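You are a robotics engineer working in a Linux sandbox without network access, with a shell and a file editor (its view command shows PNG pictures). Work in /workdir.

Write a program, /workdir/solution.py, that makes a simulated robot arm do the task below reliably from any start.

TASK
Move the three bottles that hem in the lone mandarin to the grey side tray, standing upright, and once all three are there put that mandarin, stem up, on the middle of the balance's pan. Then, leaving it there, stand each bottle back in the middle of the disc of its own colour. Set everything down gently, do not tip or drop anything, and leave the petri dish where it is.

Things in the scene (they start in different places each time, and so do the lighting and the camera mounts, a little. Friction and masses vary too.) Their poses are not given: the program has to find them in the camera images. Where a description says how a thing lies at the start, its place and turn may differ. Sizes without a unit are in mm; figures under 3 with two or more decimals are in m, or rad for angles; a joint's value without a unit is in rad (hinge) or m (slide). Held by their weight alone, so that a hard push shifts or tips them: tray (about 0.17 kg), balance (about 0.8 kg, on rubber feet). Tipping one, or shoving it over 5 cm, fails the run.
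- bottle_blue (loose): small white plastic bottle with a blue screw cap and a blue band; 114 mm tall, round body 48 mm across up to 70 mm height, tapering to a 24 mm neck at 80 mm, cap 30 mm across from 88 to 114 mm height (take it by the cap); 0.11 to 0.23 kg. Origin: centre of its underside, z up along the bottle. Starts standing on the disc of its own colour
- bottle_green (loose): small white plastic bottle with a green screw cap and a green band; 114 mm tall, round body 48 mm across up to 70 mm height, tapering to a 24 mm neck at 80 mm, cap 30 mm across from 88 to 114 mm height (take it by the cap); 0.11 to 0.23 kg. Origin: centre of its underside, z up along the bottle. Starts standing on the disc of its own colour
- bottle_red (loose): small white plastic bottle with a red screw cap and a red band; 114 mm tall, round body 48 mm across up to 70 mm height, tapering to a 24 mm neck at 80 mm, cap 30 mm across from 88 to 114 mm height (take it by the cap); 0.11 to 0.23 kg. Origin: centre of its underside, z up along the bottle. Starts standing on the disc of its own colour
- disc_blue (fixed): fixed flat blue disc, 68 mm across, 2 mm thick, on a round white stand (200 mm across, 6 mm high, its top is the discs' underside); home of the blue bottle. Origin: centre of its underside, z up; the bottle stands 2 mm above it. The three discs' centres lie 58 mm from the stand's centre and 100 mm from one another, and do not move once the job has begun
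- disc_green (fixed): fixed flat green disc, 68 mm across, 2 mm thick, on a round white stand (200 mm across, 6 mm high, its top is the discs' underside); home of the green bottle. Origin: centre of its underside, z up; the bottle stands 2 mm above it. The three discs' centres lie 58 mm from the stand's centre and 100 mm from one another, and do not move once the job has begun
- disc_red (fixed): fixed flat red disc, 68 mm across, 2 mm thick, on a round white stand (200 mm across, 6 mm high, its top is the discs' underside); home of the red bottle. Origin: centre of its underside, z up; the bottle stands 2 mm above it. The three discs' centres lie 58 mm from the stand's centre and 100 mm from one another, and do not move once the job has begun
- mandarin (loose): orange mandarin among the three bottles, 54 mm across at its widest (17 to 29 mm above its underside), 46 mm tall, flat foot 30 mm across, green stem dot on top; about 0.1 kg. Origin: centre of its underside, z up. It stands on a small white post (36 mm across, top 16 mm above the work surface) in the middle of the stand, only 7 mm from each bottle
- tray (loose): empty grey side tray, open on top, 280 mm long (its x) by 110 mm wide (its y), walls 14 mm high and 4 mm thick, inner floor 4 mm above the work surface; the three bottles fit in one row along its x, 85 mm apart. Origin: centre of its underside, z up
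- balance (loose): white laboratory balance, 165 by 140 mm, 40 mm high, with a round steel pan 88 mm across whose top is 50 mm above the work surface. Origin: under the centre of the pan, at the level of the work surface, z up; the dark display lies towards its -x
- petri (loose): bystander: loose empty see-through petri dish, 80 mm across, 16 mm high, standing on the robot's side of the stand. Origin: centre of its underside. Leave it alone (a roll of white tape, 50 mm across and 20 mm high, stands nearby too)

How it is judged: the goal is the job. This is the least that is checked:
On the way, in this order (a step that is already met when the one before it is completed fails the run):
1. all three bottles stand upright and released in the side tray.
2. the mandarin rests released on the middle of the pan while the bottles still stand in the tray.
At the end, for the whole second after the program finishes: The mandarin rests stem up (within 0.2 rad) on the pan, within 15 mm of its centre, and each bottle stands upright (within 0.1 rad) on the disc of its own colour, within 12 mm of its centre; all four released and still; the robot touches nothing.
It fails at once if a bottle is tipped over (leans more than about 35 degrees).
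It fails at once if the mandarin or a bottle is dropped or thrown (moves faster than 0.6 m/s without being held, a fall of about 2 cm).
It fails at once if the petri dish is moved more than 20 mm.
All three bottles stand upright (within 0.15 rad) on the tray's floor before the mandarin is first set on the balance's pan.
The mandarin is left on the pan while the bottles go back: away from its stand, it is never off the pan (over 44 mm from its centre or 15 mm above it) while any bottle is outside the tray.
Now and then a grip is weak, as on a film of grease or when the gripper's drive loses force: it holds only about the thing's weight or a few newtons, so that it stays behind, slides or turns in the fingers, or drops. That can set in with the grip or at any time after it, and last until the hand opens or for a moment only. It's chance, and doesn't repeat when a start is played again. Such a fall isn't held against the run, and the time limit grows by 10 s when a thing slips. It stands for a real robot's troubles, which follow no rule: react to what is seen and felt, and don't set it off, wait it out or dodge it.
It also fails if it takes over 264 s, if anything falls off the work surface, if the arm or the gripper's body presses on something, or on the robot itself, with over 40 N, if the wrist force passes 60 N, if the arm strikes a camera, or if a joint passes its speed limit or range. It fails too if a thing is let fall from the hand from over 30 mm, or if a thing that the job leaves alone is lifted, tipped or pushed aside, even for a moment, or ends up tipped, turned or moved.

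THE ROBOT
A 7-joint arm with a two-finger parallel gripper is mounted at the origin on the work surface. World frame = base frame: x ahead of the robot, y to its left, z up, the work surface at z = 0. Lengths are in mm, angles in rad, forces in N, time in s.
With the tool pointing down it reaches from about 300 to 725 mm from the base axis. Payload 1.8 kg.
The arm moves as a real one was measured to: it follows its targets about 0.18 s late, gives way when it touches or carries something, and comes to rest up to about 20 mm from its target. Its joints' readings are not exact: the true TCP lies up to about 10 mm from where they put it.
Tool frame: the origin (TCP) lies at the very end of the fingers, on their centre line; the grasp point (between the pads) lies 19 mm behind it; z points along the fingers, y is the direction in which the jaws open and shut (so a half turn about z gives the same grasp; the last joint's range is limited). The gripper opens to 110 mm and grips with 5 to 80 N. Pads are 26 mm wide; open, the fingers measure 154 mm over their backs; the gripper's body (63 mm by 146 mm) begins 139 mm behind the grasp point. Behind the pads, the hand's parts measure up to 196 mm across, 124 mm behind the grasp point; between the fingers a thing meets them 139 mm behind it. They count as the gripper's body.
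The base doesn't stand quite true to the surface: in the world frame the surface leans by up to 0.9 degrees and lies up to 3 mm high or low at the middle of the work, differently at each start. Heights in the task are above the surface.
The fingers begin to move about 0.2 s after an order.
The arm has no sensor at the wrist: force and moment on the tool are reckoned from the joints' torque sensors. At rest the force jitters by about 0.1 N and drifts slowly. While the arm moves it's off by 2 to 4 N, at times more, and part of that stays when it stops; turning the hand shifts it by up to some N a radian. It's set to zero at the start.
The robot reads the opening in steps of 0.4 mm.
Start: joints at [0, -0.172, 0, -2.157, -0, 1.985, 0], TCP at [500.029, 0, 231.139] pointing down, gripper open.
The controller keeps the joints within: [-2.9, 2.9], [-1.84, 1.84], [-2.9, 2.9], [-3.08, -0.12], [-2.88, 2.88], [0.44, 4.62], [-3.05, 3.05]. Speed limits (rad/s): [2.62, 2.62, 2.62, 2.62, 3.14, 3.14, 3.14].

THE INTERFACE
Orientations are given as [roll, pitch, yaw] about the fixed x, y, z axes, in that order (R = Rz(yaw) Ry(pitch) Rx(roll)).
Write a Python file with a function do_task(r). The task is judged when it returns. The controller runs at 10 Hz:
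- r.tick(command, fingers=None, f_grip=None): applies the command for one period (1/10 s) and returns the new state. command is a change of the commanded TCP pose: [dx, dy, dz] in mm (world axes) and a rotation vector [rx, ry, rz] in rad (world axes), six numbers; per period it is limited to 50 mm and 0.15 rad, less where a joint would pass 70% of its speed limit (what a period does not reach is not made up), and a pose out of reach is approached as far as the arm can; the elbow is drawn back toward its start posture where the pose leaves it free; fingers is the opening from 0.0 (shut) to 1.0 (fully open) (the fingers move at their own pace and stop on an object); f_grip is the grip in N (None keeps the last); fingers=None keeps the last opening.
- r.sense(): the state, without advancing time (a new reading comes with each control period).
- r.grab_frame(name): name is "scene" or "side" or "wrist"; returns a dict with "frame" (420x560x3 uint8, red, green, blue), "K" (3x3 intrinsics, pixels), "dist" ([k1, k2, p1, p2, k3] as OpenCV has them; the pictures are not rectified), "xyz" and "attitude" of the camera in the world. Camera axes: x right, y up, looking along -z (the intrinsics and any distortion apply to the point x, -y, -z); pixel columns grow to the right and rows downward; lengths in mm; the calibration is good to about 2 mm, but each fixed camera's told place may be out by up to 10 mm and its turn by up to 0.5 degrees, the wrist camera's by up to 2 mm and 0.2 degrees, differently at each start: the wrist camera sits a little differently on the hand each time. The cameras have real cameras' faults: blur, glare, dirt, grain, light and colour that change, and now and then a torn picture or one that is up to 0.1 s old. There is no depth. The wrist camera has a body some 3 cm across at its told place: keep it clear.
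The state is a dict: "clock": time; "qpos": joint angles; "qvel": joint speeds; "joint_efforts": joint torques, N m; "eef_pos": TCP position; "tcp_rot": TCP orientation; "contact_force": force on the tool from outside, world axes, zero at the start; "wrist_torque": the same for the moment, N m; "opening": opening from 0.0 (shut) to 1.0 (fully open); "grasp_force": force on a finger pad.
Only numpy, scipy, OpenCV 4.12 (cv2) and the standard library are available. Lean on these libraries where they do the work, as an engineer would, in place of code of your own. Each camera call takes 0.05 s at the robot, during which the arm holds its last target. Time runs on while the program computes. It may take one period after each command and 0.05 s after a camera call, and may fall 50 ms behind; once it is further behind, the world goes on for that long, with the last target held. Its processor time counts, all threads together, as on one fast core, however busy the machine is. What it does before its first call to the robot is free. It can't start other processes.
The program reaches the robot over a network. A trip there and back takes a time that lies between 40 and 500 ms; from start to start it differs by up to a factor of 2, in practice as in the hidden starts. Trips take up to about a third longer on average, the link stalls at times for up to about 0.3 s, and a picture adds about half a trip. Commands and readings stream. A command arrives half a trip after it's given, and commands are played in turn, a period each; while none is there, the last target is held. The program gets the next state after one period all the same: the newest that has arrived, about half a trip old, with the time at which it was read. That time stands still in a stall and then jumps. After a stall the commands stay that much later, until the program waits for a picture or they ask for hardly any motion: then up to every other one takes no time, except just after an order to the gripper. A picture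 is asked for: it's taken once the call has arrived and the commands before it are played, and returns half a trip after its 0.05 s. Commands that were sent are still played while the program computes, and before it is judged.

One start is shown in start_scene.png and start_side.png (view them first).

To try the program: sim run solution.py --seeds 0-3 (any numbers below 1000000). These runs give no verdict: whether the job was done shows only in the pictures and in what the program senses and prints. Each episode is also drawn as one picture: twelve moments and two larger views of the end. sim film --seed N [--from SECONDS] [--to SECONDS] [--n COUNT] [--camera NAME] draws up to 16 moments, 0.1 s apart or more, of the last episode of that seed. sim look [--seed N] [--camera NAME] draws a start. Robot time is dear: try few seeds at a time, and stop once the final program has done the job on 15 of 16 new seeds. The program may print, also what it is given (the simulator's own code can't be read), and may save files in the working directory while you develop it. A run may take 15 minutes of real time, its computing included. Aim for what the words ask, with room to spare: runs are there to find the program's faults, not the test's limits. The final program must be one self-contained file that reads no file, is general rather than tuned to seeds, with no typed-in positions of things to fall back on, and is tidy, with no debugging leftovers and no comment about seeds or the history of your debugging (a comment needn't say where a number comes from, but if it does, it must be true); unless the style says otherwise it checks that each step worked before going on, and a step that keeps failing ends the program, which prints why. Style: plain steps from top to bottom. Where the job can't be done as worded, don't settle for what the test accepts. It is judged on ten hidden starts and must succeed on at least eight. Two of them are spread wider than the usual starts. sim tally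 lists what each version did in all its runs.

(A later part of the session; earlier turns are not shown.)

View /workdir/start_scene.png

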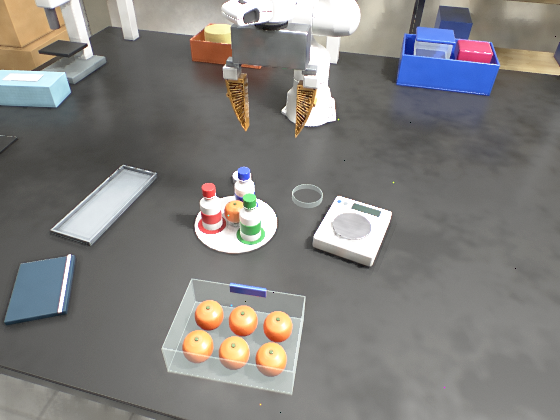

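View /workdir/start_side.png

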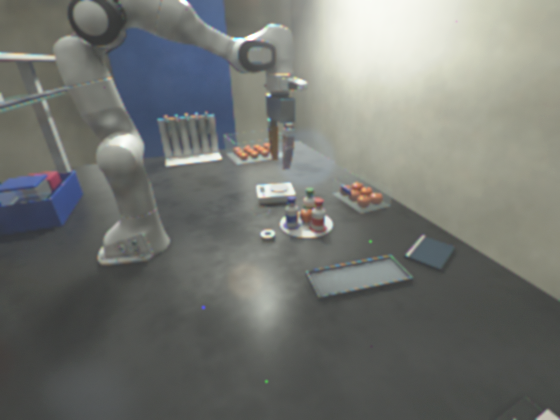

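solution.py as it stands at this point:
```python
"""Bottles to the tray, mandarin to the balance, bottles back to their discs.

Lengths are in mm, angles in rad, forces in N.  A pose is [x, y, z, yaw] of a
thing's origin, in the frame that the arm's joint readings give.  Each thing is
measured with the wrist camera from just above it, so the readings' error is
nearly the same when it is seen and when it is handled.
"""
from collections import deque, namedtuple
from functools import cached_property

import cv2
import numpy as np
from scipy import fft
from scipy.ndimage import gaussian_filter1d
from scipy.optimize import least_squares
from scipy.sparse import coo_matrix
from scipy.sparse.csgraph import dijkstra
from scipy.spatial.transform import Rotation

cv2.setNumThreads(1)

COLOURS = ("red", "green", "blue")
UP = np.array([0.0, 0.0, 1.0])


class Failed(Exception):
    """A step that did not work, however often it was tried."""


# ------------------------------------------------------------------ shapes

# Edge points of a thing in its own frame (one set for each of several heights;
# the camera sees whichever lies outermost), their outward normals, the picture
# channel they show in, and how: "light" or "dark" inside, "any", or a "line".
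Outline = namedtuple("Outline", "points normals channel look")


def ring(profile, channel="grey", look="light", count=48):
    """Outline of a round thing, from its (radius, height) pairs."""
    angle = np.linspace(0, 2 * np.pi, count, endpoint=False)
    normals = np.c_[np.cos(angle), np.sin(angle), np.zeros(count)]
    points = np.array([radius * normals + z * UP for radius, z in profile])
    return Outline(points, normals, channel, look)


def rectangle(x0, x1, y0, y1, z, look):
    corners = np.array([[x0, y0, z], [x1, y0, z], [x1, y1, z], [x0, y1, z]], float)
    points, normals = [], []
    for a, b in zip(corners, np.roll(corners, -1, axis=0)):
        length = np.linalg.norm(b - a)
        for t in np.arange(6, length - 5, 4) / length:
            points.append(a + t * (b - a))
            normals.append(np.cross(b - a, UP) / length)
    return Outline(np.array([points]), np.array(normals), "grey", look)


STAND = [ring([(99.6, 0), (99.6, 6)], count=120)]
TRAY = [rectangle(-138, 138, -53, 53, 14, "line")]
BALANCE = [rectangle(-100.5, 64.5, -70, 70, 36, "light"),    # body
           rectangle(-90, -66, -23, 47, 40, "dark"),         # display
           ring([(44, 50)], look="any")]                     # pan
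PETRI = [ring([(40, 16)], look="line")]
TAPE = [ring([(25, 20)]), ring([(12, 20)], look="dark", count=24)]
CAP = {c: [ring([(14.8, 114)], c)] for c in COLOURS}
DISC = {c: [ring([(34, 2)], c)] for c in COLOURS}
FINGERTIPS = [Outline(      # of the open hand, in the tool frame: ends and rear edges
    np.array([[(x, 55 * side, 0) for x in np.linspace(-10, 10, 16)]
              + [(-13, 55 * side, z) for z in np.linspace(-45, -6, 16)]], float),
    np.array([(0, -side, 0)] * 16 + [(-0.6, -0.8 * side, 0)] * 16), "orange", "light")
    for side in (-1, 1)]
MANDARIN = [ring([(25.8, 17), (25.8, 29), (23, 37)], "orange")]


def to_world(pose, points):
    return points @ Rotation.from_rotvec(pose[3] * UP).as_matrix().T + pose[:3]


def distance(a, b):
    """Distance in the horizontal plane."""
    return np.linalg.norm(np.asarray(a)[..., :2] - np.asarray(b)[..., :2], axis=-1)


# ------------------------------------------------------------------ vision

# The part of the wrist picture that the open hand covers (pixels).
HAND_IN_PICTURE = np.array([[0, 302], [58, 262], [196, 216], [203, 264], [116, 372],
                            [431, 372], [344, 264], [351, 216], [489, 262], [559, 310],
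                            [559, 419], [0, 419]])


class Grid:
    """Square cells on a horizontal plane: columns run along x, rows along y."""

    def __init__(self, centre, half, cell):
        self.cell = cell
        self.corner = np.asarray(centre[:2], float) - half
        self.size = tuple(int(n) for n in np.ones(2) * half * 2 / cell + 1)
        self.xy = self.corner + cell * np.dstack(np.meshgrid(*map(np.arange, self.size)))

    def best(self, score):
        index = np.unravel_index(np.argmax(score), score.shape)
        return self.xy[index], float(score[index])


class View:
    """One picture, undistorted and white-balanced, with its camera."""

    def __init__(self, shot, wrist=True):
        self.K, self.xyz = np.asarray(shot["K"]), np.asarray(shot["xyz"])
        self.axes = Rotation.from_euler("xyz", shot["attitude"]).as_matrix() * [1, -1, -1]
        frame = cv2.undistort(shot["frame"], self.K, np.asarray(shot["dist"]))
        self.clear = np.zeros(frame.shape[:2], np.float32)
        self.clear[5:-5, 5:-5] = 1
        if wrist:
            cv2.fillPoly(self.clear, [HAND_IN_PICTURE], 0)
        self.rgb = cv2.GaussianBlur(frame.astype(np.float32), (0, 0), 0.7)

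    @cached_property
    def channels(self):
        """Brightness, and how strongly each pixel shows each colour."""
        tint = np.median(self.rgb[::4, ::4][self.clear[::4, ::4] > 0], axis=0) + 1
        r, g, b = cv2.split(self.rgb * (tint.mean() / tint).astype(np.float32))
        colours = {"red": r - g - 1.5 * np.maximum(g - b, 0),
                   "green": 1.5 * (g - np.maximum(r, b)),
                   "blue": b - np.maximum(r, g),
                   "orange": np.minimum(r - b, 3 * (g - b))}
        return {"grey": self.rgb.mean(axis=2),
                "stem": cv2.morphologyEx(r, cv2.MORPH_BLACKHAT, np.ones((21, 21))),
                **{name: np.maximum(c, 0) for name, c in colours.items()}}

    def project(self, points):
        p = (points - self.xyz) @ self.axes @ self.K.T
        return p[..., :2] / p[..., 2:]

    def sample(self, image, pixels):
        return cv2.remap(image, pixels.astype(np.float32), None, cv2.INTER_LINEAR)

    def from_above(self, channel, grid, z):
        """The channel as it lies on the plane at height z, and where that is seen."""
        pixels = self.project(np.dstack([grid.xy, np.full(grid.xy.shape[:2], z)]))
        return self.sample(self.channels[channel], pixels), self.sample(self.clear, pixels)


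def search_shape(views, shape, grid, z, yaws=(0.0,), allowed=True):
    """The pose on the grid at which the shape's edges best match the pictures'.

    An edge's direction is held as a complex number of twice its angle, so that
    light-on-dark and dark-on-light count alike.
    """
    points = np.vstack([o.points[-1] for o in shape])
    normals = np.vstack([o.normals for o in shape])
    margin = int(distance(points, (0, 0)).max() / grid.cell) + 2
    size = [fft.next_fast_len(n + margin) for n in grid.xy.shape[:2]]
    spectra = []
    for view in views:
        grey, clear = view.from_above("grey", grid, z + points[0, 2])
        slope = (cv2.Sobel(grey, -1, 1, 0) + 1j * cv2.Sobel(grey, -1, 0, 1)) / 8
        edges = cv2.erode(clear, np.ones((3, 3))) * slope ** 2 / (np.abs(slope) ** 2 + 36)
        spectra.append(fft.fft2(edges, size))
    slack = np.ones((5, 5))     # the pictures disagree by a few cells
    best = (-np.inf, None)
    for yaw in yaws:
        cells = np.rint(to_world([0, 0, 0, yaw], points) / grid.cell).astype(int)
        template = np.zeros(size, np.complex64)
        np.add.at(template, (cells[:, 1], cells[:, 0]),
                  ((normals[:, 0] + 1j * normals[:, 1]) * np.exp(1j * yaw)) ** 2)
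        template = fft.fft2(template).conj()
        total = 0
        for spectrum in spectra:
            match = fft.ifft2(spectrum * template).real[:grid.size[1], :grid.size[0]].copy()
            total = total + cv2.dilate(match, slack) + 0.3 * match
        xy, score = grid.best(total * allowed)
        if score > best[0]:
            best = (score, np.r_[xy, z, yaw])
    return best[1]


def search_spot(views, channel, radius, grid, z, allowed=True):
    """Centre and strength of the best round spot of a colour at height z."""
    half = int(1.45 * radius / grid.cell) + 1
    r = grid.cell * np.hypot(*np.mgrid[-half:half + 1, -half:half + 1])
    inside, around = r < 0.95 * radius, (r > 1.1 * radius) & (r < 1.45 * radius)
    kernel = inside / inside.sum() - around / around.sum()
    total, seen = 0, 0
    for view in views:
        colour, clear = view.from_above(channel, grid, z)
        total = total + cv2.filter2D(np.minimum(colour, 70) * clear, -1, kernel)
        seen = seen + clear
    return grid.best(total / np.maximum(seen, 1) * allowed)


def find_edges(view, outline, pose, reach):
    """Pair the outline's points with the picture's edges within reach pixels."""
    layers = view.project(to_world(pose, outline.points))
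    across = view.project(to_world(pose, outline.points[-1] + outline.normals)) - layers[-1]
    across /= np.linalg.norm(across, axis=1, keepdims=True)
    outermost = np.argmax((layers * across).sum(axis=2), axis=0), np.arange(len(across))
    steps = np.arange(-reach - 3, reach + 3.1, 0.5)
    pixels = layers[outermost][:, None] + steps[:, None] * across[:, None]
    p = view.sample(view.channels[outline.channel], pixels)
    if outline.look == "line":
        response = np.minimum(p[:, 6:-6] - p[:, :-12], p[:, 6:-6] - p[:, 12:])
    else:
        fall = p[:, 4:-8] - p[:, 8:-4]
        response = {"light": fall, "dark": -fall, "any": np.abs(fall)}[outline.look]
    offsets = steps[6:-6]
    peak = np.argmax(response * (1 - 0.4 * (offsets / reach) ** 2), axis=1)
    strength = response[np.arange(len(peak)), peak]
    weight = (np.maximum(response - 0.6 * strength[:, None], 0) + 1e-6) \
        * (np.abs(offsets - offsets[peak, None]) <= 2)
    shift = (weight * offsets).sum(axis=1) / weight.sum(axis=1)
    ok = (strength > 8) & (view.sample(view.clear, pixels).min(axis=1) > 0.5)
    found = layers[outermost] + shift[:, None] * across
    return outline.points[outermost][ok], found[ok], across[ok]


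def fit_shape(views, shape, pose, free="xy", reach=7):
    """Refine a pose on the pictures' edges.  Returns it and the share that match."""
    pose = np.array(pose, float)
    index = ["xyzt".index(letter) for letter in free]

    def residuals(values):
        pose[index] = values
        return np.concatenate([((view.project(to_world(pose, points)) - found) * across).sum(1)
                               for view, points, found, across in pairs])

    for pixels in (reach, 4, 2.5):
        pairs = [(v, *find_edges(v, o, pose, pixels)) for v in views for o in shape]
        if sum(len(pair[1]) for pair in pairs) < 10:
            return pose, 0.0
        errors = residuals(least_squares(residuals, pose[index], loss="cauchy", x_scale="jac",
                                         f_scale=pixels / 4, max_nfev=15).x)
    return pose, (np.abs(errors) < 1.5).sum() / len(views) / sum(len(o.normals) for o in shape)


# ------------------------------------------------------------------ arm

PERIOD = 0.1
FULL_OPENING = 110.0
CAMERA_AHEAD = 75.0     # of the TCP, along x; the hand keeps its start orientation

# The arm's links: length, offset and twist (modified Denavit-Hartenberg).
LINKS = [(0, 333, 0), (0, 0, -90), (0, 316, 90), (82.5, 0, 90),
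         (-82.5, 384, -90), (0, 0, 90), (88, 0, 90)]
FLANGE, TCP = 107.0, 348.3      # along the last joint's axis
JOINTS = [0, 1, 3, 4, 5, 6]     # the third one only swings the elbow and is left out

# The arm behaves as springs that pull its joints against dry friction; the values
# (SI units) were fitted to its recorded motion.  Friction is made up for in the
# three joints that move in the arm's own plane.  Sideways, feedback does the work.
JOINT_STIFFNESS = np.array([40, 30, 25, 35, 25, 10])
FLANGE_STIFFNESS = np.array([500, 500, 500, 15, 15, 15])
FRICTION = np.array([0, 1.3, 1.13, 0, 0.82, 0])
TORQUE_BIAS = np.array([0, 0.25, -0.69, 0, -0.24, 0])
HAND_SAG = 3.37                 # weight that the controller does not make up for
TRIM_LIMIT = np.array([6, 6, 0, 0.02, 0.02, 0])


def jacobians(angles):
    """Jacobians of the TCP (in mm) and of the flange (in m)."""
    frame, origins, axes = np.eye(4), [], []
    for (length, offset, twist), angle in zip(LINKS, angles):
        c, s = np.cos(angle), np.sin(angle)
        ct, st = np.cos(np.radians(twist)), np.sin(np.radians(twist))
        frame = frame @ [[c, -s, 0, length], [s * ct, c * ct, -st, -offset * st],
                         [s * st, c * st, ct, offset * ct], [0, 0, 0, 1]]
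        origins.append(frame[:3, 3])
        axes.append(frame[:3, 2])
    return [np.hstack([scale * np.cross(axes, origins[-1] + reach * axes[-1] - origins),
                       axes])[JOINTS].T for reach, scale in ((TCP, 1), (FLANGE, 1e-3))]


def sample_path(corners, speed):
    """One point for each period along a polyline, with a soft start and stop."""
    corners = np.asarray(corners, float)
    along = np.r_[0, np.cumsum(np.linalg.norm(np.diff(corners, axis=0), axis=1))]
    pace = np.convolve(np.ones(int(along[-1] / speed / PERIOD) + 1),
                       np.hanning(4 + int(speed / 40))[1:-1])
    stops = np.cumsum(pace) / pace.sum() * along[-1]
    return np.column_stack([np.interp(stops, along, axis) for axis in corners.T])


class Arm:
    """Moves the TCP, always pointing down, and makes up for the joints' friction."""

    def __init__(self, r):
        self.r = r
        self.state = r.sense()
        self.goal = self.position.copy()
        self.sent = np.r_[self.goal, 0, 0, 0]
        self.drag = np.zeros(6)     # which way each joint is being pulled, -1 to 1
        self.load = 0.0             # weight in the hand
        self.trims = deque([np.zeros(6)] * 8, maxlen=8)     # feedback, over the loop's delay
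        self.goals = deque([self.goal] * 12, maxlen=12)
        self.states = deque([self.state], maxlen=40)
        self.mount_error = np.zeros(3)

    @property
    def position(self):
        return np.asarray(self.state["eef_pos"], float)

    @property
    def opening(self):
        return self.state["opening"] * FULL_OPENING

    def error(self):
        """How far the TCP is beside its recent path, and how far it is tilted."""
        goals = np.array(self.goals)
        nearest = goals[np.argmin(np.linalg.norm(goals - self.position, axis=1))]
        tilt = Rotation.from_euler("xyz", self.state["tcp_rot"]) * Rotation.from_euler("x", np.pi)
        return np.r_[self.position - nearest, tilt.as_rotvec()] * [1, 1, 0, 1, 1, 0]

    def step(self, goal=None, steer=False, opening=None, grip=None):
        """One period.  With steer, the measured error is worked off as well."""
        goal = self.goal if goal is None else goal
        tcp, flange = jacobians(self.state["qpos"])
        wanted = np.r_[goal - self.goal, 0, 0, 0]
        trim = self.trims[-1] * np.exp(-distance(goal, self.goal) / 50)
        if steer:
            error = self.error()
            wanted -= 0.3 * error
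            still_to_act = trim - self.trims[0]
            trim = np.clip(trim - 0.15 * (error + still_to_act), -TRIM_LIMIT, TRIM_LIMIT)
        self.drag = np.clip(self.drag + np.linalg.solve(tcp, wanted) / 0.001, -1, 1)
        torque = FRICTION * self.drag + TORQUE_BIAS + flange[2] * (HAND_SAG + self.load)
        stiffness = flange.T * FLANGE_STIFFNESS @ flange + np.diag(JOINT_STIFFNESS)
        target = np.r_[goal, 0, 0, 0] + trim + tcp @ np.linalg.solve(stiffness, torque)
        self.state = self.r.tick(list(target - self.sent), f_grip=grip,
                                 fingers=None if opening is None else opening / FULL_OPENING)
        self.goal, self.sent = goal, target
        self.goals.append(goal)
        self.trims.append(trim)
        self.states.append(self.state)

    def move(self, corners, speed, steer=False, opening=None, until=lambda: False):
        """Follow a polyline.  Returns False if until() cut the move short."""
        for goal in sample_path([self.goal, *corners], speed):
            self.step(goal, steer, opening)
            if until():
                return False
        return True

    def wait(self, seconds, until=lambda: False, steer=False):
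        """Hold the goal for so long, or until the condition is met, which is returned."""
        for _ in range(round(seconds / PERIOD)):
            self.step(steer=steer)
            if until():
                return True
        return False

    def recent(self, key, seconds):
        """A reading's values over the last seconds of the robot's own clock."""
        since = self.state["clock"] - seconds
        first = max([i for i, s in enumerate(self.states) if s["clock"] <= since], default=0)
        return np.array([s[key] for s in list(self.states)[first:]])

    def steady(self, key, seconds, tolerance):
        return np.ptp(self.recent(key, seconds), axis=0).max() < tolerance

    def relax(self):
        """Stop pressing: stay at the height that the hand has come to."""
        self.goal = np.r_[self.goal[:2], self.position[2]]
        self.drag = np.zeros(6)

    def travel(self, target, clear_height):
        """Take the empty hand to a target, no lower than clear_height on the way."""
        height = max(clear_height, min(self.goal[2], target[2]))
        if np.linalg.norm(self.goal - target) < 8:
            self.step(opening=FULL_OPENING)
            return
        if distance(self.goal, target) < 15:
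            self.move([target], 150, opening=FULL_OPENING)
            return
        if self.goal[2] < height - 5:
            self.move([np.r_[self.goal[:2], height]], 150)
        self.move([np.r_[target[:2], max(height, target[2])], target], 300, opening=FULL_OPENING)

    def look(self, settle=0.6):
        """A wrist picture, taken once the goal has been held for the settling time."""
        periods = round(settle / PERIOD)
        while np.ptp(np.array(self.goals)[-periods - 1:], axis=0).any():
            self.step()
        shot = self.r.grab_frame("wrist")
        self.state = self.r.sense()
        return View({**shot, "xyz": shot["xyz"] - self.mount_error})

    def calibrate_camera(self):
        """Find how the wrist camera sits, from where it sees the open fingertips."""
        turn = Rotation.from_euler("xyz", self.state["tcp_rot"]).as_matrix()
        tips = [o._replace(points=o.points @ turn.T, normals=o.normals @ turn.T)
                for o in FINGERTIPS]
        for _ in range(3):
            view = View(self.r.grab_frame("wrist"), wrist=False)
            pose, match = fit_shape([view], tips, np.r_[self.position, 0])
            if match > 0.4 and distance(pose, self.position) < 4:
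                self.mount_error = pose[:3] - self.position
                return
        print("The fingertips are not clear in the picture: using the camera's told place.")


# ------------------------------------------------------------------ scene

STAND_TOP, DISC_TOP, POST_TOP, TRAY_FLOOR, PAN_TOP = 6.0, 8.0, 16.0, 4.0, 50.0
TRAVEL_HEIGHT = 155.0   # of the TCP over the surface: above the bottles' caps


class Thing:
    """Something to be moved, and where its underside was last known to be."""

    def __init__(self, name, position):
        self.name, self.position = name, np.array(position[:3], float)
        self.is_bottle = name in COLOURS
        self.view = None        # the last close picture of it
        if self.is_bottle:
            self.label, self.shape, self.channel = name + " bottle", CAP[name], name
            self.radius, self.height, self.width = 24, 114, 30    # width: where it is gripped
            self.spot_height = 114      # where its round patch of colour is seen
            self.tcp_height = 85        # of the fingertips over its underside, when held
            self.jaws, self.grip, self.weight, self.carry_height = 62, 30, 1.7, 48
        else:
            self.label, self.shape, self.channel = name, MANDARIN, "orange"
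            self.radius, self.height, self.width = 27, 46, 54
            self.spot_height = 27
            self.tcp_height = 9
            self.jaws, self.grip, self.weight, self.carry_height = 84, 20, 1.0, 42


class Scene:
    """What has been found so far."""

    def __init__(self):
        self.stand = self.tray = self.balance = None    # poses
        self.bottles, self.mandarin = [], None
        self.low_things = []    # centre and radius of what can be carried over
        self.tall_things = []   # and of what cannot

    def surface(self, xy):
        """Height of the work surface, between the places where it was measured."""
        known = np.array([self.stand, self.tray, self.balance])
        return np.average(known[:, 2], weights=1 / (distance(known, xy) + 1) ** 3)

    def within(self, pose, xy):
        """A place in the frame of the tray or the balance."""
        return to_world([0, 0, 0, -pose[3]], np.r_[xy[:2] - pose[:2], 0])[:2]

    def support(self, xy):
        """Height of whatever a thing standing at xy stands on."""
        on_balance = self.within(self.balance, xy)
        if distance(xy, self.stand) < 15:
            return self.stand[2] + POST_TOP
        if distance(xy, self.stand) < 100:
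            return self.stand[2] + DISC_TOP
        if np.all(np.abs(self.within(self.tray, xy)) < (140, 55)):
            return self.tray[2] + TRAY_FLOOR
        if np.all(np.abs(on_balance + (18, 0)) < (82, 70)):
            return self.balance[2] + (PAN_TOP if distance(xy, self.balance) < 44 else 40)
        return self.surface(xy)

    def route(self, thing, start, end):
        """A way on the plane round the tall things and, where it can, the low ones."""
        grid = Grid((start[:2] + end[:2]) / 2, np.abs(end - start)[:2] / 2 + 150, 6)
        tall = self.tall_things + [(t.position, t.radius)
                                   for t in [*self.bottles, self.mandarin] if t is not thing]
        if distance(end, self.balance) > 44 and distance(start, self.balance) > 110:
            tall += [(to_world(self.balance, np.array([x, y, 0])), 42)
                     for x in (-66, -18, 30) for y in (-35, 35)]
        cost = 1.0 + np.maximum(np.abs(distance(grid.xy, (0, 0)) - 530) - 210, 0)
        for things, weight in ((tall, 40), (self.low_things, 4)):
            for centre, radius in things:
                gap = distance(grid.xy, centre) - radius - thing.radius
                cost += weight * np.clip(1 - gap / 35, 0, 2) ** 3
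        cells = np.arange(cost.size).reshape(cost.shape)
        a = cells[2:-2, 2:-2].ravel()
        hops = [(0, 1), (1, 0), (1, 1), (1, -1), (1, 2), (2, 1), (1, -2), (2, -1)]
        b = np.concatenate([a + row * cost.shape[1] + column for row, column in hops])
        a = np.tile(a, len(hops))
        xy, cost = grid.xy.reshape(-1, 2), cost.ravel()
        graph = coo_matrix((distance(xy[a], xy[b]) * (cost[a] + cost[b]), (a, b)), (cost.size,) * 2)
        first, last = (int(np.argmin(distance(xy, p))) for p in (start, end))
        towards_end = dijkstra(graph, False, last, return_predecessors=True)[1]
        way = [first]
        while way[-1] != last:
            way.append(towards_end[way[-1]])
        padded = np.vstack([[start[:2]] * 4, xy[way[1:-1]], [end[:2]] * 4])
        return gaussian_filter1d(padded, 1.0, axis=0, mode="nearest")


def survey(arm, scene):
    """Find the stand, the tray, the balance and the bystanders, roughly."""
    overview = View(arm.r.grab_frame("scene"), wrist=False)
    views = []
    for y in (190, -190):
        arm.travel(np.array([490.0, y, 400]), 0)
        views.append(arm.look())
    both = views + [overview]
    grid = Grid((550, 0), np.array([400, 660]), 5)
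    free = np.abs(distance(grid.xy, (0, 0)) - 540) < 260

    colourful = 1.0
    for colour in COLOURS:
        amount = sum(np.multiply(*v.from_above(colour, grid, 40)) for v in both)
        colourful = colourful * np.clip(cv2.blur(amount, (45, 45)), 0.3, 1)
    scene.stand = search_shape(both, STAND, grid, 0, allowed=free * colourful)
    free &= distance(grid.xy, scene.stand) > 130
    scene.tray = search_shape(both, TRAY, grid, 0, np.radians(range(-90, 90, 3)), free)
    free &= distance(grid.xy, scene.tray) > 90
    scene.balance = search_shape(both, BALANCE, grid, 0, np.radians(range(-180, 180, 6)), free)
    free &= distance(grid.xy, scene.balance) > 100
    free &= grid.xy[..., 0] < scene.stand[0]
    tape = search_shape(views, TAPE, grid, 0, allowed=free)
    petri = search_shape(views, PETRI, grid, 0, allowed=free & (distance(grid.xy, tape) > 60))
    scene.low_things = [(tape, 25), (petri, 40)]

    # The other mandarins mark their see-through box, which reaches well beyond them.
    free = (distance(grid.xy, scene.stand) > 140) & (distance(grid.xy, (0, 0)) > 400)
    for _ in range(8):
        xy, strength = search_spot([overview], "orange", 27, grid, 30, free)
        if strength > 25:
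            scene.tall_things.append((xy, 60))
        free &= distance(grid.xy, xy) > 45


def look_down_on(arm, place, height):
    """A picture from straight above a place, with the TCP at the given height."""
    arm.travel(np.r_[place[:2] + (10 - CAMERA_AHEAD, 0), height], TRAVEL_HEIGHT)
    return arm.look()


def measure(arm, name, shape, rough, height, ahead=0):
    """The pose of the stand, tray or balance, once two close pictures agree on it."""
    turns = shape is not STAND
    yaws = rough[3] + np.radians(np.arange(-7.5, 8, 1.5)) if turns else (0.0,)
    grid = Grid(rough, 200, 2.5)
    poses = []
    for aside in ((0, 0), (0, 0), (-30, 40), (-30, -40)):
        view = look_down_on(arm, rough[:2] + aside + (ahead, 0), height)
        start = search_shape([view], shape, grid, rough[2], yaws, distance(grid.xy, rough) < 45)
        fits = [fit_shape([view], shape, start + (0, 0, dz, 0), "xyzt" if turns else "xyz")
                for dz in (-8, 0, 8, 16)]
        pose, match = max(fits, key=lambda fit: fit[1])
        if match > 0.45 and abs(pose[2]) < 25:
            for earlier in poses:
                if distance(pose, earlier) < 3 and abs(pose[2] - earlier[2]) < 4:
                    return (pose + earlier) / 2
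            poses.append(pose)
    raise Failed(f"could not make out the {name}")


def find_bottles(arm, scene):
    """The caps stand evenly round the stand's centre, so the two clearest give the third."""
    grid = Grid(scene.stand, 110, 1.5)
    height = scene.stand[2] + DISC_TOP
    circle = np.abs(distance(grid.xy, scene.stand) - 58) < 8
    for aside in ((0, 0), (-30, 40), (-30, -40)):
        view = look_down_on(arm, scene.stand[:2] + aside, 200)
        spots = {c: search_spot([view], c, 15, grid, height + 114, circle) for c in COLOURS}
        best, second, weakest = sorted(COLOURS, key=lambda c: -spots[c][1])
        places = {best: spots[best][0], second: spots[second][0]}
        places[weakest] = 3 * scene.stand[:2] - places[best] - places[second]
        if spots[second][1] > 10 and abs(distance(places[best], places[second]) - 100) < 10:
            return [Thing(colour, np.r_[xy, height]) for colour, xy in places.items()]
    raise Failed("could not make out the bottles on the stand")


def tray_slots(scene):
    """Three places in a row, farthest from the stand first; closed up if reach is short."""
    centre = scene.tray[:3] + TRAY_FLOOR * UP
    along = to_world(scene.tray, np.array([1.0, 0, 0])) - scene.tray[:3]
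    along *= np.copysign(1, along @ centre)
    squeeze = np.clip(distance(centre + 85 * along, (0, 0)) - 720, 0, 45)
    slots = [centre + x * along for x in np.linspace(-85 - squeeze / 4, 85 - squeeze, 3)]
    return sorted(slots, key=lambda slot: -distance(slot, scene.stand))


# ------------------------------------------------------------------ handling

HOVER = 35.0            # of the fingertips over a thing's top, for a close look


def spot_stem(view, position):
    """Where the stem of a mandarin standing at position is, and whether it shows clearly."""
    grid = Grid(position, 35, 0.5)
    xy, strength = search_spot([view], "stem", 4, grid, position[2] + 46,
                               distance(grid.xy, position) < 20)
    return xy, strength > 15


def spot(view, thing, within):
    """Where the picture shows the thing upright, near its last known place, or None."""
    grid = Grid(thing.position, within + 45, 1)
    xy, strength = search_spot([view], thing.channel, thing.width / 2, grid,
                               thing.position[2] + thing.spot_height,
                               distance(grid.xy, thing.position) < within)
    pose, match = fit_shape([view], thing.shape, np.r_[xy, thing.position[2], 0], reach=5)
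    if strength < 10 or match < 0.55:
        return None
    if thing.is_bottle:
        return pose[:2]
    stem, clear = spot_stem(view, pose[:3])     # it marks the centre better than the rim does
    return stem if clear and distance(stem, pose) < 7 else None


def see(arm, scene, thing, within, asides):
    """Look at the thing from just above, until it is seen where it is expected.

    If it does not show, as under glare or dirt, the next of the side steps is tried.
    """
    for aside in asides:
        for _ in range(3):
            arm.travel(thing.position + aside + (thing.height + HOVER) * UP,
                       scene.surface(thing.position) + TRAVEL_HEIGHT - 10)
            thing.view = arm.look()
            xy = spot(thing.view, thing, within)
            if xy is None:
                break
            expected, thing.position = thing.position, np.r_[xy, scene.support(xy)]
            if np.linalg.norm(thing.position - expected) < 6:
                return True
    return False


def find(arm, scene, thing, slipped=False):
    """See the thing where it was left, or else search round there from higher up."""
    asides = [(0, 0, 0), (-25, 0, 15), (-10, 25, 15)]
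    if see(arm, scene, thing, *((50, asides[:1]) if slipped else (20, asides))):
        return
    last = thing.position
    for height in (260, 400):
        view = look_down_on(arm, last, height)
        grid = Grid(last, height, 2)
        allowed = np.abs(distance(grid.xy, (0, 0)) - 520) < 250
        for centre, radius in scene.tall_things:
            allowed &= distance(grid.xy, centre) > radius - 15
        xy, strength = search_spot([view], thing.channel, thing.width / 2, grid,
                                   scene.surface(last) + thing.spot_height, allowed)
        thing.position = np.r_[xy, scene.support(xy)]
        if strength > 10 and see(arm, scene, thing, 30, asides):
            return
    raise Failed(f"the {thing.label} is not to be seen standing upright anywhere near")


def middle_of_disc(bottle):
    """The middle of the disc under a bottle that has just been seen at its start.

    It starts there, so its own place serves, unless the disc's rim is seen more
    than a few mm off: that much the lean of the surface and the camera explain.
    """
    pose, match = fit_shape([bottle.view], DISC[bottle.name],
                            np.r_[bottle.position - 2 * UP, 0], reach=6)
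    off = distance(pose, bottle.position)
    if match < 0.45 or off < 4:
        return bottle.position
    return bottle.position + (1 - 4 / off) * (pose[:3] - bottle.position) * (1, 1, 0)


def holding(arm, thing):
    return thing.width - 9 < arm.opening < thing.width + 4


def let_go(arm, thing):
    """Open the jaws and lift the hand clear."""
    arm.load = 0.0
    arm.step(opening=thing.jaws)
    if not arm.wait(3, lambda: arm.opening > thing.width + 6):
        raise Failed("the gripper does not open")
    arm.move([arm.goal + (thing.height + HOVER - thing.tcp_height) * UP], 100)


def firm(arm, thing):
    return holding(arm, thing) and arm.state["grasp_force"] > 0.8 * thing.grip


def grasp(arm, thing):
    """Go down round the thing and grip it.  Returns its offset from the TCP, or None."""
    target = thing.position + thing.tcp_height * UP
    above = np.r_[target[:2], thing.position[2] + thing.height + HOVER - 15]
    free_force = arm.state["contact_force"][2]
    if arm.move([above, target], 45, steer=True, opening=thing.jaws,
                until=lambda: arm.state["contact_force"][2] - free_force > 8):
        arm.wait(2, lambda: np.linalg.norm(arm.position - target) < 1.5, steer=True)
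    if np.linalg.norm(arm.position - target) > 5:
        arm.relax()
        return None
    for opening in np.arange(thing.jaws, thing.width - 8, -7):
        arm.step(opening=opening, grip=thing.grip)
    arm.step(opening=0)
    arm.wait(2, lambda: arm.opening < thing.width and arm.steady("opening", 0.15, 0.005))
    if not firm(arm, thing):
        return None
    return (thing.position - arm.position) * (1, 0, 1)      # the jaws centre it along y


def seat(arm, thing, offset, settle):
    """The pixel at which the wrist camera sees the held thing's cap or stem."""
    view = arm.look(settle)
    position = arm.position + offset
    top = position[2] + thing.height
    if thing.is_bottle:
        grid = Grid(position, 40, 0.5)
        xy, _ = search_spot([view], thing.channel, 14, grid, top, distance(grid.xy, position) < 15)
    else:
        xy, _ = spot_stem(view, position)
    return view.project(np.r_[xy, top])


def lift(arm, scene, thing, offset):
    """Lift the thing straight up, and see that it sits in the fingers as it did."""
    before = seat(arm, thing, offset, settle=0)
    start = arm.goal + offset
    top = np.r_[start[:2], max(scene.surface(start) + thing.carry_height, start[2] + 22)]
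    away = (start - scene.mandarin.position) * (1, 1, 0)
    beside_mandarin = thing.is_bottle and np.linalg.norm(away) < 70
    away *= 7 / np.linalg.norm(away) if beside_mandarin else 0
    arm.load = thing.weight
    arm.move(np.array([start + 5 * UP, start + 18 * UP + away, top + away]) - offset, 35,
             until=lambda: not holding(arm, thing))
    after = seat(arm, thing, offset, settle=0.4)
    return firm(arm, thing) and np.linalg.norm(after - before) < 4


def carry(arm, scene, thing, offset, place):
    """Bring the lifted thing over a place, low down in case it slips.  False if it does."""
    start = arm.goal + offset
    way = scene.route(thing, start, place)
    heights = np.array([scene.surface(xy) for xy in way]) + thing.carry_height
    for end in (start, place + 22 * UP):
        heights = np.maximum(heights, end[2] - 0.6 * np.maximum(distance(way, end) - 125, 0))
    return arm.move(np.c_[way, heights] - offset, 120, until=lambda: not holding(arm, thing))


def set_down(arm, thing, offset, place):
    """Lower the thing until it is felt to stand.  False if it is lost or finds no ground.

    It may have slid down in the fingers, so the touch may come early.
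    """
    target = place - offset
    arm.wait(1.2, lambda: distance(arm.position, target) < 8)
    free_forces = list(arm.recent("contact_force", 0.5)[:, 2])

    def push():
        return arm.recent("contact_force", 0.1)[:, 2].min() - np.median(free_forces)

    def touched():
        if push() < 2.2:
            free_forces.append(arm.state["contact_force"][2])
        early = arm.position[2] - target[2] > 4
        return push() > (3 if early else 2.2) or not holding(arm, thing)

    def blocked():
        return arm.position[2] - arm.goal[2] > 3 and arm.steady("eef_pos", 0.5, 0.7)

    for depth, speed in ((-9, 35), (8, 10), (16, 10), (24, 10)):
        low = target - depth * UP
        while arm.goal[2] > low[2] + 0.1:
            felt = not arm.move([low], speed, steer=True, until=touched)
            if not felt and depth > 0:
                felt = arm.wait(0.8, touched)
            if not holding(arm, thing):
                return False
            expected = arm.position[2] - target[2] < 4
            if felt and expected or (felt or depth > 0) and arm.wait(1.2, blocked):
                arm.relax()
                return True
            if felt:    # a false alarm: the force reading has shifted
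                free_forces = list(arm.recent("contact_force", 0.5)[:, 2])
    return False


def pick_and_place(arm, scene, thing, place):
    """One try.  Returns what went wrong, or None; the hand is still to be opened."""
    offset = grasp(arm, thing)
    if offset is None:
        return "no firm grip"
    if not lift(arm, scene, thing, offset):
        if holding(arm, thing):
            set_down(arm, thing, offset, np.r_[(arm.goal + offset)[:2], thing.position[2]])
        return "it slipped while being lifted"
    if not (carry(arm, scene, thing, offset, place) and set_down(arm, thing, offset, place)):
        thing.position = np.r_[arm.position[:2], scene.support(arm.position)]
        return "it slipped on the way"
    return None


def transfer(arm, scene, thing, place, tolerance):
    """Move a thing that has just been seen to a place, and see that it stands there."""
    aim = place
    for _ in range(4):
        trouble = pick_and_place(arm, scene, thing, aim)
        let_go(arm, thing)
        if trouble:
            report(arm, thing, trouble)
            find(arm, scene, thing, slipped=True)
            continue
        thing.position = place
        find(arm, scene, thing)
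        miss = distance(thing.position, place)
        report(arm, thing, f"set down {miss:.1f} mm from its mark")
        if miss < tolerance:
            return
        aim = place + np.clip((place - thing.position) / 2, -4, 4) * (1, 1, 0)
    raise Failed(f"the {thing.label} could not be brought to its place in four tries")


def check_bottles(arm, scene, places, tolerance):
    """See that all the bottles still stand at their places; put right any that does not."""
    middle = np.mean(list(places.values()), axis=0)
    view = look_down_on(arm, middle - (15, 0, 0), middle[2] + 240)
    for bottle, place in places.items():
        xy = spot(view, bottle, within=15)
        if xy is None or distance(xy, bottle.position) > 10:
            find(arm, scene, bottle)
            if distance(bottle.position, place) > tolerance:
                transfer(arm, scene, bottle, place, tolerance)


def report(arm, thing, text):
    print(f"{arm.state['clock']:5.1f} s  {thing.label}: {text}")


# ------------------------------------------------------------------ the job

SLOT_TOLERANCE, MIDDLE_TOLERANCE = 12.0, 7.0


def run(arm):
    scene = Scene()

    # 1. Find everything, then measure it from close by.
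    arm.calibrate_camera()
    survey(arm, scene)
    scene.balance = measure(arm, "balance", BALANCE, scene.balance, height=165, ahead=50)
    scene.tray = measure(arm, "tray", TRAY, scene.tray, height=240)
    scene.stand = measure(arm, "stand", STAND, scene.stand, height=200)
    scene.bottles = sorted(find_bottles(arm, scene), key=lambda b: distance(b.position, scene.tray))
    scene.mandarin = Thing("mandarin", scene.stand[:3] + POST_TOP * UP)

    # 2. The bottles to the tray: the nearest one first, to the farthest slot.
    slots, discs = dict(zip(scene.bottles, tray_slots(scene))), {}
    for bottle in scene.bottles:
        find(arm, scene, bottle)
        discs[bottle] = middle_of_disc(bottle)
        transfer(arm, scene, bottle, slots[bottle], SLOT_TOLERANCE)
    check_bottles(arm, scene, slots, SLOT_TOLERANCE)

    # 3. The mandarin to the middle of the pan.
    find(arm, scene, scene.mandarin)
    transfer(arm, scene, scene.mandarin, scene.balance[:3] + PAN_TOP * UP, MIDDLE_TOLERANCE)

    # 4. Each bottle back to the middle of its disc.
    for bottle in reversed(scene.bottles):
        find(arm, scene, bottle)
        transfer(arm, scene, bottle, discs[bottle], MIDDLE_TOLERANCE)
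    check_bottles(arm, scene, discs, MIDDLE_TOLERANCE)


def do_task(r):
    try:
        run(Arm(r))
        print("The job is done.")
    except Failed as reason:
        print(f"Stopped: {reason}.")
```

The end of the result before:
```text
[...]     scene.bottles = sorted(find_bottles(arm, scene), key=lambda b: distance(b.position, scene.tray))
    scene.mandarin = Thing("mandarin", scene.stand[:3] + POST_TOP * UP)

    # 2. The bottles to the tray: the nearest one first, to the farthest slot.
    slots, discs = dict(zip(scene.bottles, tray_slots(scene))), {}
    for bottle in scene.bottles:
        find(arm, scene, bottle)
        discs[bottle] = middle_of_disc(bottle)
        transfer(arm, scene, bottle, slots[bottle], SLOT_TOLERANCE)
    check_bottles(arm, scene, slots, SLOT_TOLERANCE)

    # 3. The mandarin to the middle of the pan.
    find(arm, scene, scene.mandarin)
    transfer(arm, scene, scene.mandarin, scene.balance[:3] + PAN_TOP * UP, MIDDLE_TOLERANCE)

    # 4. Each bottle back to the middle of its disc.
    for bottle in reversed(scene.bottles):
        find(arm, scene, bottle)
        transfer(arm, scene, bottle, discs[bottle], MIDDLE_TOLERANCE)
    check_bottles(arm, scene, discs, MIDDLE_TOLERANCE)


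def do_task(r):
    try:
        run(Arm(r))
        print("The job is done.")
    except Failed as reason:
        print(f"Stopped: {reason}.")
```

```bash
cd /workdir; python3 - <<'E'
import re
s=open('solution.py').read()
def rep(a,b):
    global s
    assert s.count(a)==1,a
    s=s.replace(a,b)
rep('''friction; the values
# (SI units) were fitted to its recorded motion.  Friction is made up for in the
# three joints that move in the arm's own plane.  Sideways, feedback does the work.''','''friction (SI units).
# The friction is made up for in the three joints that move in the arm's own plane.
# Sideways, feedback does the work.''')
rep("def search_spot(views,","def search_spot(view,")
rep('''    total, seen = 0, 0
    for view in views:
        colour, clear = view.from_above(channel, grid, z)
        total = total + cv2.filter2D(np.minimum(colour, 70) * clear, -1, kernel)
        seen = seen + clear
    return grid.best(total / np.maximum(seen, 1) * allowed)
''','''    colour, clear = view.from_above(channel, grid, z)
    return grid.best(cv2.filter2D(np.minimum(colour, 70) * clear, -1, kernel) * allowed)
''')
rep('''def fit_shape(views, shape, pose, free="xy", reach=7):
    """Refine a pose on the pictures' edges.  Returns it and the share that match."""''','''def fit_shape(view, shape, pose, free="xy", reach=7):
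    """Refine a pose on the picture's edges.  Returns it and the share of them that match.

    free names what may change: x, y, z and t for the turn.
    """''')
rep('''        return np.concatenate([((view.project(to_world(pose, points)) - found) * across).sum(1)
                               for view, points, found, across in pairs])
''','''        return ((view.project(to_world(pose, points)) - found) * across).sum(axis=1)
''')
rep('''        pairs = [(v, *find_edges(v, o, pose, pixels)) for v in views for o in shape]
        if sum(len(pair[1]) for pair in pairs) < 10:''','''        edges = [find_edges(view, outline, pose, pixels) for outline in shape]
        points, found, across = map(np.vstack, zip(*edges))
        if len(points) < 10:''')
rep(" / len(views) / "," / ")
s=re.sub(r"(fit_shape|search_spot)\(\[([\w.]+)\],",r"\1(\2,",s)
rep('''            expected = arm.position[2] - target[2] < 4
            if felt and expected or (felt or depth > 0) and arm.wait(1.2, blocked):
''','''            as_expected = felt and arm.position[2] - target[2] < 4
            if as_expected or ((felt or depth > 0) and arm.wait(1.2, blocked)):
''')
rep('''    """The pose of the stand, tray or balance, once two close pictures agree on it."""''','''    """The pose of the stand, tray or balance, once two close pictures agree on it.

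    They are taken with the TCP at height, and the camera so far ahead of the thing.
    """''')
rep('''    if see(arm, scene, thing, *((50, asides[:1]) if slipped else (20, asides))):
''','''    within, first_tries = (50, asides[:1]) if slipped else (20, asides)
    if see(arm, scene, thing, within, first_tries):
''')
open('solution.py','w').write(s)
E
sed -n 318,520p solution.py; time sim run solution.py --seeds 1001-1004
```

```text
        if steer:
            error = self.error()
            wanted -= 0.3 * error
            still_to_act = trim - self.trims[0]
            trim = np.clip(trim - 0.15 * (error + still_to_act), -TRIM_LIMIT, TRIM_LIMIT)
        self.drag = np.clip(self.drag + np.linalg.solve(tcp, wanted) / 0.001, -1, 1)
        torque = FRICTION * self.drag + TORQUE_BIAS + flange[2] * (HAND_SAG + self.load)
        stiffness = flange.T * FLANGE_STIFFNESS @ flange + np.diag(JOINT_STIFFNESS)
        target = np.r_[goal, 0, 0, 0] + trim + tcp @ np.linalg.solve(stiffness, torque)
        self.state = self.r.tick(list(target - self.sent), f_grip=grip,
                                 fingers=None if opening is None else opening / FULL_OPENING)
        self.goal, self.sent = goal, target
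        self.goals.append(goal)
        self.trims.append(trim)
        self.states.append(self.state)

    def move(self, corners, speed, steer=False, opening=None, until=lambda: False):
        """Follow a polyline.  Returns False if until() cut the move short."""
        for goal in sample_path([self.goal, *corners], speed):
            self.step(goal, steer, opening)
            if until():
                return False
        return True

    def wait(self, seconds, until=lambda: False, steer=False):
        """Hold the goal for so long, or until the condition is met, which is returned."""
        for _ in range(round(seconds / PERIOD)):
            self.step(steer=steer)
            if until():
                return True
        return False

    def recent(self, key, seconds):
        """A reading's values over the last seconds of the robot's own clock."""
        since = self.state["clock"] - seconds
        first = max([i for i, s in enumerate(self.states) if s["clock"] <= since], default=0)
        return np.array([s[key] for s in list(self.states)[first:]])

    def steady(self, key, seconds, tolerance):
        return np.ptp(self.recent(key, seconds), axis=0).max() < tolerance

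    def relax(self):
        """Stop pressing: stay at the height that the hand has come to."""
        self.goal = np.r_[self.goal[:2], self.position[2]]
        self.drag = np.zeros(6)

    def travel(self, target, clear_height):
        """Take the empty hand to a target, no lower than clear_height on the way."""
        height = max(clear_height, min(self.goal[2], target[2]))
        if np.linalg.norm(self.goal - target) < 8:
            self.step(opening=FULL_OPENING)
            return
        if distance(self.goal, target) < 15:
            self.move([target], 150, opening=FULL_OPENING)
            return
        if self.goal[2] < height - 5:
            self.move([np.r_[self.goal[:2], height]], 150)
        self.move([np.r_[target[:2], max(height, target[2])], target], 300, opening=FULL_OPENING)

    def look(self, settle=0.6):
        """A wrist picture, taken once the goal has been held for the settling time."""
        periods = round(settle / PERIOD)
        while np.ptp(np.array(self.goals)[-periods - 1:], axis=0).any():
            self.step()
        shot = self.r.grab_frame("wrist")
        self.state = self.r.sense()
        return View({**shot, "xyz": shot["xyz"] - self.mount_error})

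    def calibrate_camera(self):
        """Find how the wrist camera sits, from where it sees the open fingertips."""
        turn = Rotation.from_euler("xyz", self.state["tcp_rot"]).as_matrix()
        tips = [o._replace(points=o.points @ turn.T, normals=o.normals @ turn.T)
                for o in FINGERTIPS]
        for _ in range(3):
            view = View(self.r.grab_frame("wrist"), wrist=False)
            pose, match = fit_shape(view, tips, np.r_[self.position, 0])
            if match > 0.4 and distance(pose, self.position) < 4:
                self.mount_error = pose[:3] - self.position
                return
        print("The fingertips are not clear in the picture: using the camera's told place.")


# ------------------------------------------------------------------ scene

STAND_TOP, DISC_TOP, POST_TOP, TRAY_FLOOR, PAN_TOP = 6.0, 8.0, 16.0, 4.0, 50.0
TRAVEL_HEIGHT = 155.0   # of the TCP over the surface: above the bottles' caps


class Thing:
    """Something to be moved, and where its underside was last known to be."""

    def __init__(self, name, position):
        self.name, self.position = name, np.array(position[:3], float)
        self.is_bottle = name in COLOURS
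        self.view = None        # the last close picture of it
        if self.is_bottle:
            self.label, self.shape, self.channel = name + " bottle", CAP[name], name
            self.radius, self.height, self.width = 24, 114, 30    # width: where it is gripped
            self.spot_height = 114      # where its round patch of colour is seen
            self.tcp_height = 85        # of the fingertips over its underside, when held
            self.jaws, self.grip, self.weight, self.carry_height = 62, 30, 1.7, 48
        else:
            self.label, self.shape, self.channel = name, MANDARIN, "orange"
            self.radius, self.height, self.width = 27, 46, 54
            self.spot_height = 27
            self.tcp_height = 9
            self.jaws, self.grip, self.weight, self.carry_height = 84, 20, 1.0, 42


class Scene:
    """What has been found so far."""

    def __init__(self):
        self.stand = self.tray = self.balance = None    # poses
        self.bottles, self.mandarin = [], None
        self.low_things = []    # centre and radius of what can be carried over
        self.tall_things = []   # and of what cannot

    def surface(self, xy):
        """Height of the work surface, between the places where it was measured."""
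        known = np.array([self.stand, self.tray, self.balance])
        return np.average(known[:, 2], weights=1 / (distance(known, xy) + 1) ** 3)

    def within(self, pose, xy):
        """A place in the frame of the tray or the balance."""
        return to_world([0, 0, 0, -pose[3]], np.r_[xy[:2] - pose[:2], 0])[:2]

    def support(self, xy):
        """Height of whatever a thing standing at xy stands on."""
        on_balance = self.within(self.balance, xy)
        if distance(xy, self.stand) < 15:
            return self.stand[2] + POST_TOP
        if distance(xy, self.stand) < 100:
            return self.stand[2] + DISC_TOP
        if np.all(np.abs(self.within(self.tray, xy)) < (140, 55)):
            return self.tray[2] + TRAY_FLOOR
        if np.all(np.abs(on_balance + (18, 0)) < (82, 70)):
            return self.balance[2] + (PAN_TOP if distance(xy, self.balance) < 44 else 40)
        return self.surface(xy)

    def route(self, thing, start, end):
        """A way on the plane round the tall things and, where it can, the low ones."""
        grid = Grid((start[:2] + end[:2]) / 2, np.abs(end - start)[:2] / 2 + 150, 6)
        tall = self.tall_things + [(t.position, t.radius)
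                                   for t in [*self.bottles, self.mandarin] if t is not thing]
        if distance(end, self.balance) > 44 and distance(start, self.balance) > 110:
            tall += [(to_world(self.balance, np.array([x, y, 0])), 42)
                     for x in (-66, -18, 30) for y in (-35, 35)]
        cost = 1.0 + np.maximum(np.abs(distance(grid.xy, (0, 0)) - 530) - 210, 0)
        for things, weight in ((tall, 40), (self.low_things, 4)):
            for centre, radius in things:
                gap = distance(grid.xy, centre) - radius - thing.radius
                cost += weight * np.clip(1 - gap / 35, 0, 2) ** 3
        cells = np.arange(cost.size).reshape(cost.shape)
        a = cells[2:-2, 2:-2].ravel()
        hops = [(0, 1), (1, 0), (1, 1), (1, -1), (1, 2), (2, 1), (1, -2), (2, -1)]
        b = np.concatenate([a + row * cost.shape[1] + column for row, column in hops])
        a = np.tile(a, len(hops))
        xy, cost = grid.xy.reshape(-1, 2), cost.ravel()
        graph = coo_matrix((distance(xy[a], xy[b]) * (cost[a] + cost[b]), (a, b)), (cost.size,) * 2)
        first, last = (int(np.argmin(distance(xy, p))) for p in (start, end))
        towards_end = dijkstra(graph, False, last, return_predecessors=True)[1]
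        way = [first]
        while way[-1] != last:
            way.append(towards_end[way[-1]])
        padded = np.vstack([[start[:2]] * 4, xy[way[1:-1]], [end[:2]] * 4])
        return gaussian_filter1d(padded, 1.0, axis=0, mode="nearest")


def survey(arm, scene):
    """Find the stand, the tray, the balance and the bystanders, roughly."""
    overview = View(arm.r.grab_frame("scene"), wrist=False)
    views = []
    for y in (190, -190):
        arm.travel(np.array([490.0, y, 400]), 0)
        views.append(arm.look())
    both = views + [overview]
    grid = Grid((550, 0), np.array([400, 660]), 5)
    free = np.abs(distance(grid.xy, (0, 0)) - 540) < 260

    colourful = 1.0
    for colour in COLOURS:
        amount = sum(np.multiply(*v.from_above(colour, grid, 40)) for v in both)
        colourful = colourful * np.clip(cv2.blur(amount, (45, 45)), 0.3, 1)
    scene.stand = search_shape(both, STAND, grid, 0, allowed=free * colourful)
    free &= distance(grid.xy, scene.stand) > 130
    scene.tray = search_shape(both, TRAY, grid, 0, np.radians(range(-90, 90, 3)), free)
    free &= distance(grid.xy, scene.tray) > 90
    scene.balance = search_shape(both, BALANCE, grid, 0, np.radians(range(-180, 180, 6)), free)
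    free &= distance(grid.xy, scene.balance) > 100
    free &= grid.xy[..., 0] < scene.stand[0]
    tape = search_shape(views, TAPE, grid, 0, allowed=free)
    petri = search_shape(views, PETRI, grid, 0, allowed=free & (distance(grid.xy, tape) > 60))
    scene.low_things = [(tape, 25), (petri, 40)]

    # The other mandarins mark their see-through box, which reaches well beyond them.
    free = (distance(grid.xy, scene.stand) > 140) & (distance(grid.xy, (0, 0)) > 400)
    for _ in range(8):
        xy, strength = search_spot(overview, "orange", 27, grid, 30, free)
        if strength > 25:
            scene.tall_things.append((xy, 60))
        free &= distance(grid.xy, xy) > 45

seed 1001: ran (178.12 s, 0.28 s of it while the program computed)
  peaks (forces smoothed over 0.04 s; joint_speed as a share of its limit): {'wrist_N': 4.66, 'joint_speed': 0.26}
  printed:
     43.0 s  red bottle: set down 1.0 mm from its mark
     63.7 s  green bottle: set down 2.5 mm from its mark
     85.9 s  blue bottle: set down 4.4 mm from its mark
    109.5 s  mandarin: set down 1.8 mm from its mark
    132.8 s  blue bottle: set down 2.4 mm from its mark
    153.6 s  green bottle: set down 1.2 mm from its mark
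    174.0 s  red bottle: set down 0.8 mm from its mark
    The job is done.
seed 1002: ran (175.57 s, 0.72 s of it while the program computed)
  peaks (forces smoothed over 0.04 s; joint_speed as a share of its limit): {'wrist_N': 4.38, 'joint_speed': 0.25}
  printed:
     40.1 s  red bottle: set down 1.5 mm from its mark
     60.3 s  green bottle: set down 2.6 mm from its mark
     81.0 s  blue bottle: set down 2.8 mm from its mark
     93.0 s  mandarin: no firm grip
    111.1 s  mandarin: set down 0.7 mm from its mark
    132.1 s  blue bottle: set down 0.9 mm from its mark
    151.8 s  green bottle: set down 1.4 mm from its mark
    171.4 s  red bottle: set down 1.5 mm from its mark
    The job is done.
seed 1003: ran (174.52 s, 0.34 s of it while the program computed)
  peaks (forces smoothed over 0.04 s; joint_speed as a share of its limit): {'wrist_N': 6.18, 'joint_speed': 0.26}
  printed:
     39.0 s  red bottle: set down 1.0 mm from its mark
     58.0 s  blue bottle: set down 1.1 mm from its mark
     77.8 s  green bottle: set down 1.4 mm from its mark
    101.1 s  mandarin: set down 0.3 mm from its mark
    122.8 s  green bottle: set down 1.8 mm from its mark
    132.1 s  blue bottle: no firm grip
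    150.0 s  blue bottle: set down 2.2 mm from its mark
    170.6 s  red bottle: set down 1.0 mm from its mark
    The job is done.
seed 1004: ran (190.87 s, 0.78 s of it while the program computed)
  peaks (forces smoothed over 0.04 s; joint_speed as a share of its limit): {'wrist_N': 5.24, 'joint_speed': 0.33}
  printed:
     45.8 s  red bottle: set down 3.1 mm from its mark
     68.4 s  blue bottle: set down 3.4 mm from its mark
     95.2 s  green bottle: set down 0.3 mm from its mark
    118.3 s  mandarin: set down 0.8 mm from its mark
    142.7 s  green bottle: set down 4.1 mm from its mark
    164.8 s  blue bottle: set down 0.9 mm from its mark
    186.6 s  red bottle: set down 2.2 mm from its mark
    The job is done.
seed 1001 drawn, picture: /workdir/pics/film_23_1001.png
seed 1002 drawn, picture: /workdir/pics/film_23_1002.png
seed 1003 drawn, picture: /workdir/pics/film_23_1003.png
seed 1004 drawn, picture: /workdir/pics/film_23_1004.png
4 run

real	2m47.633s
user	0m0.034s
sys	0m0.007s
```

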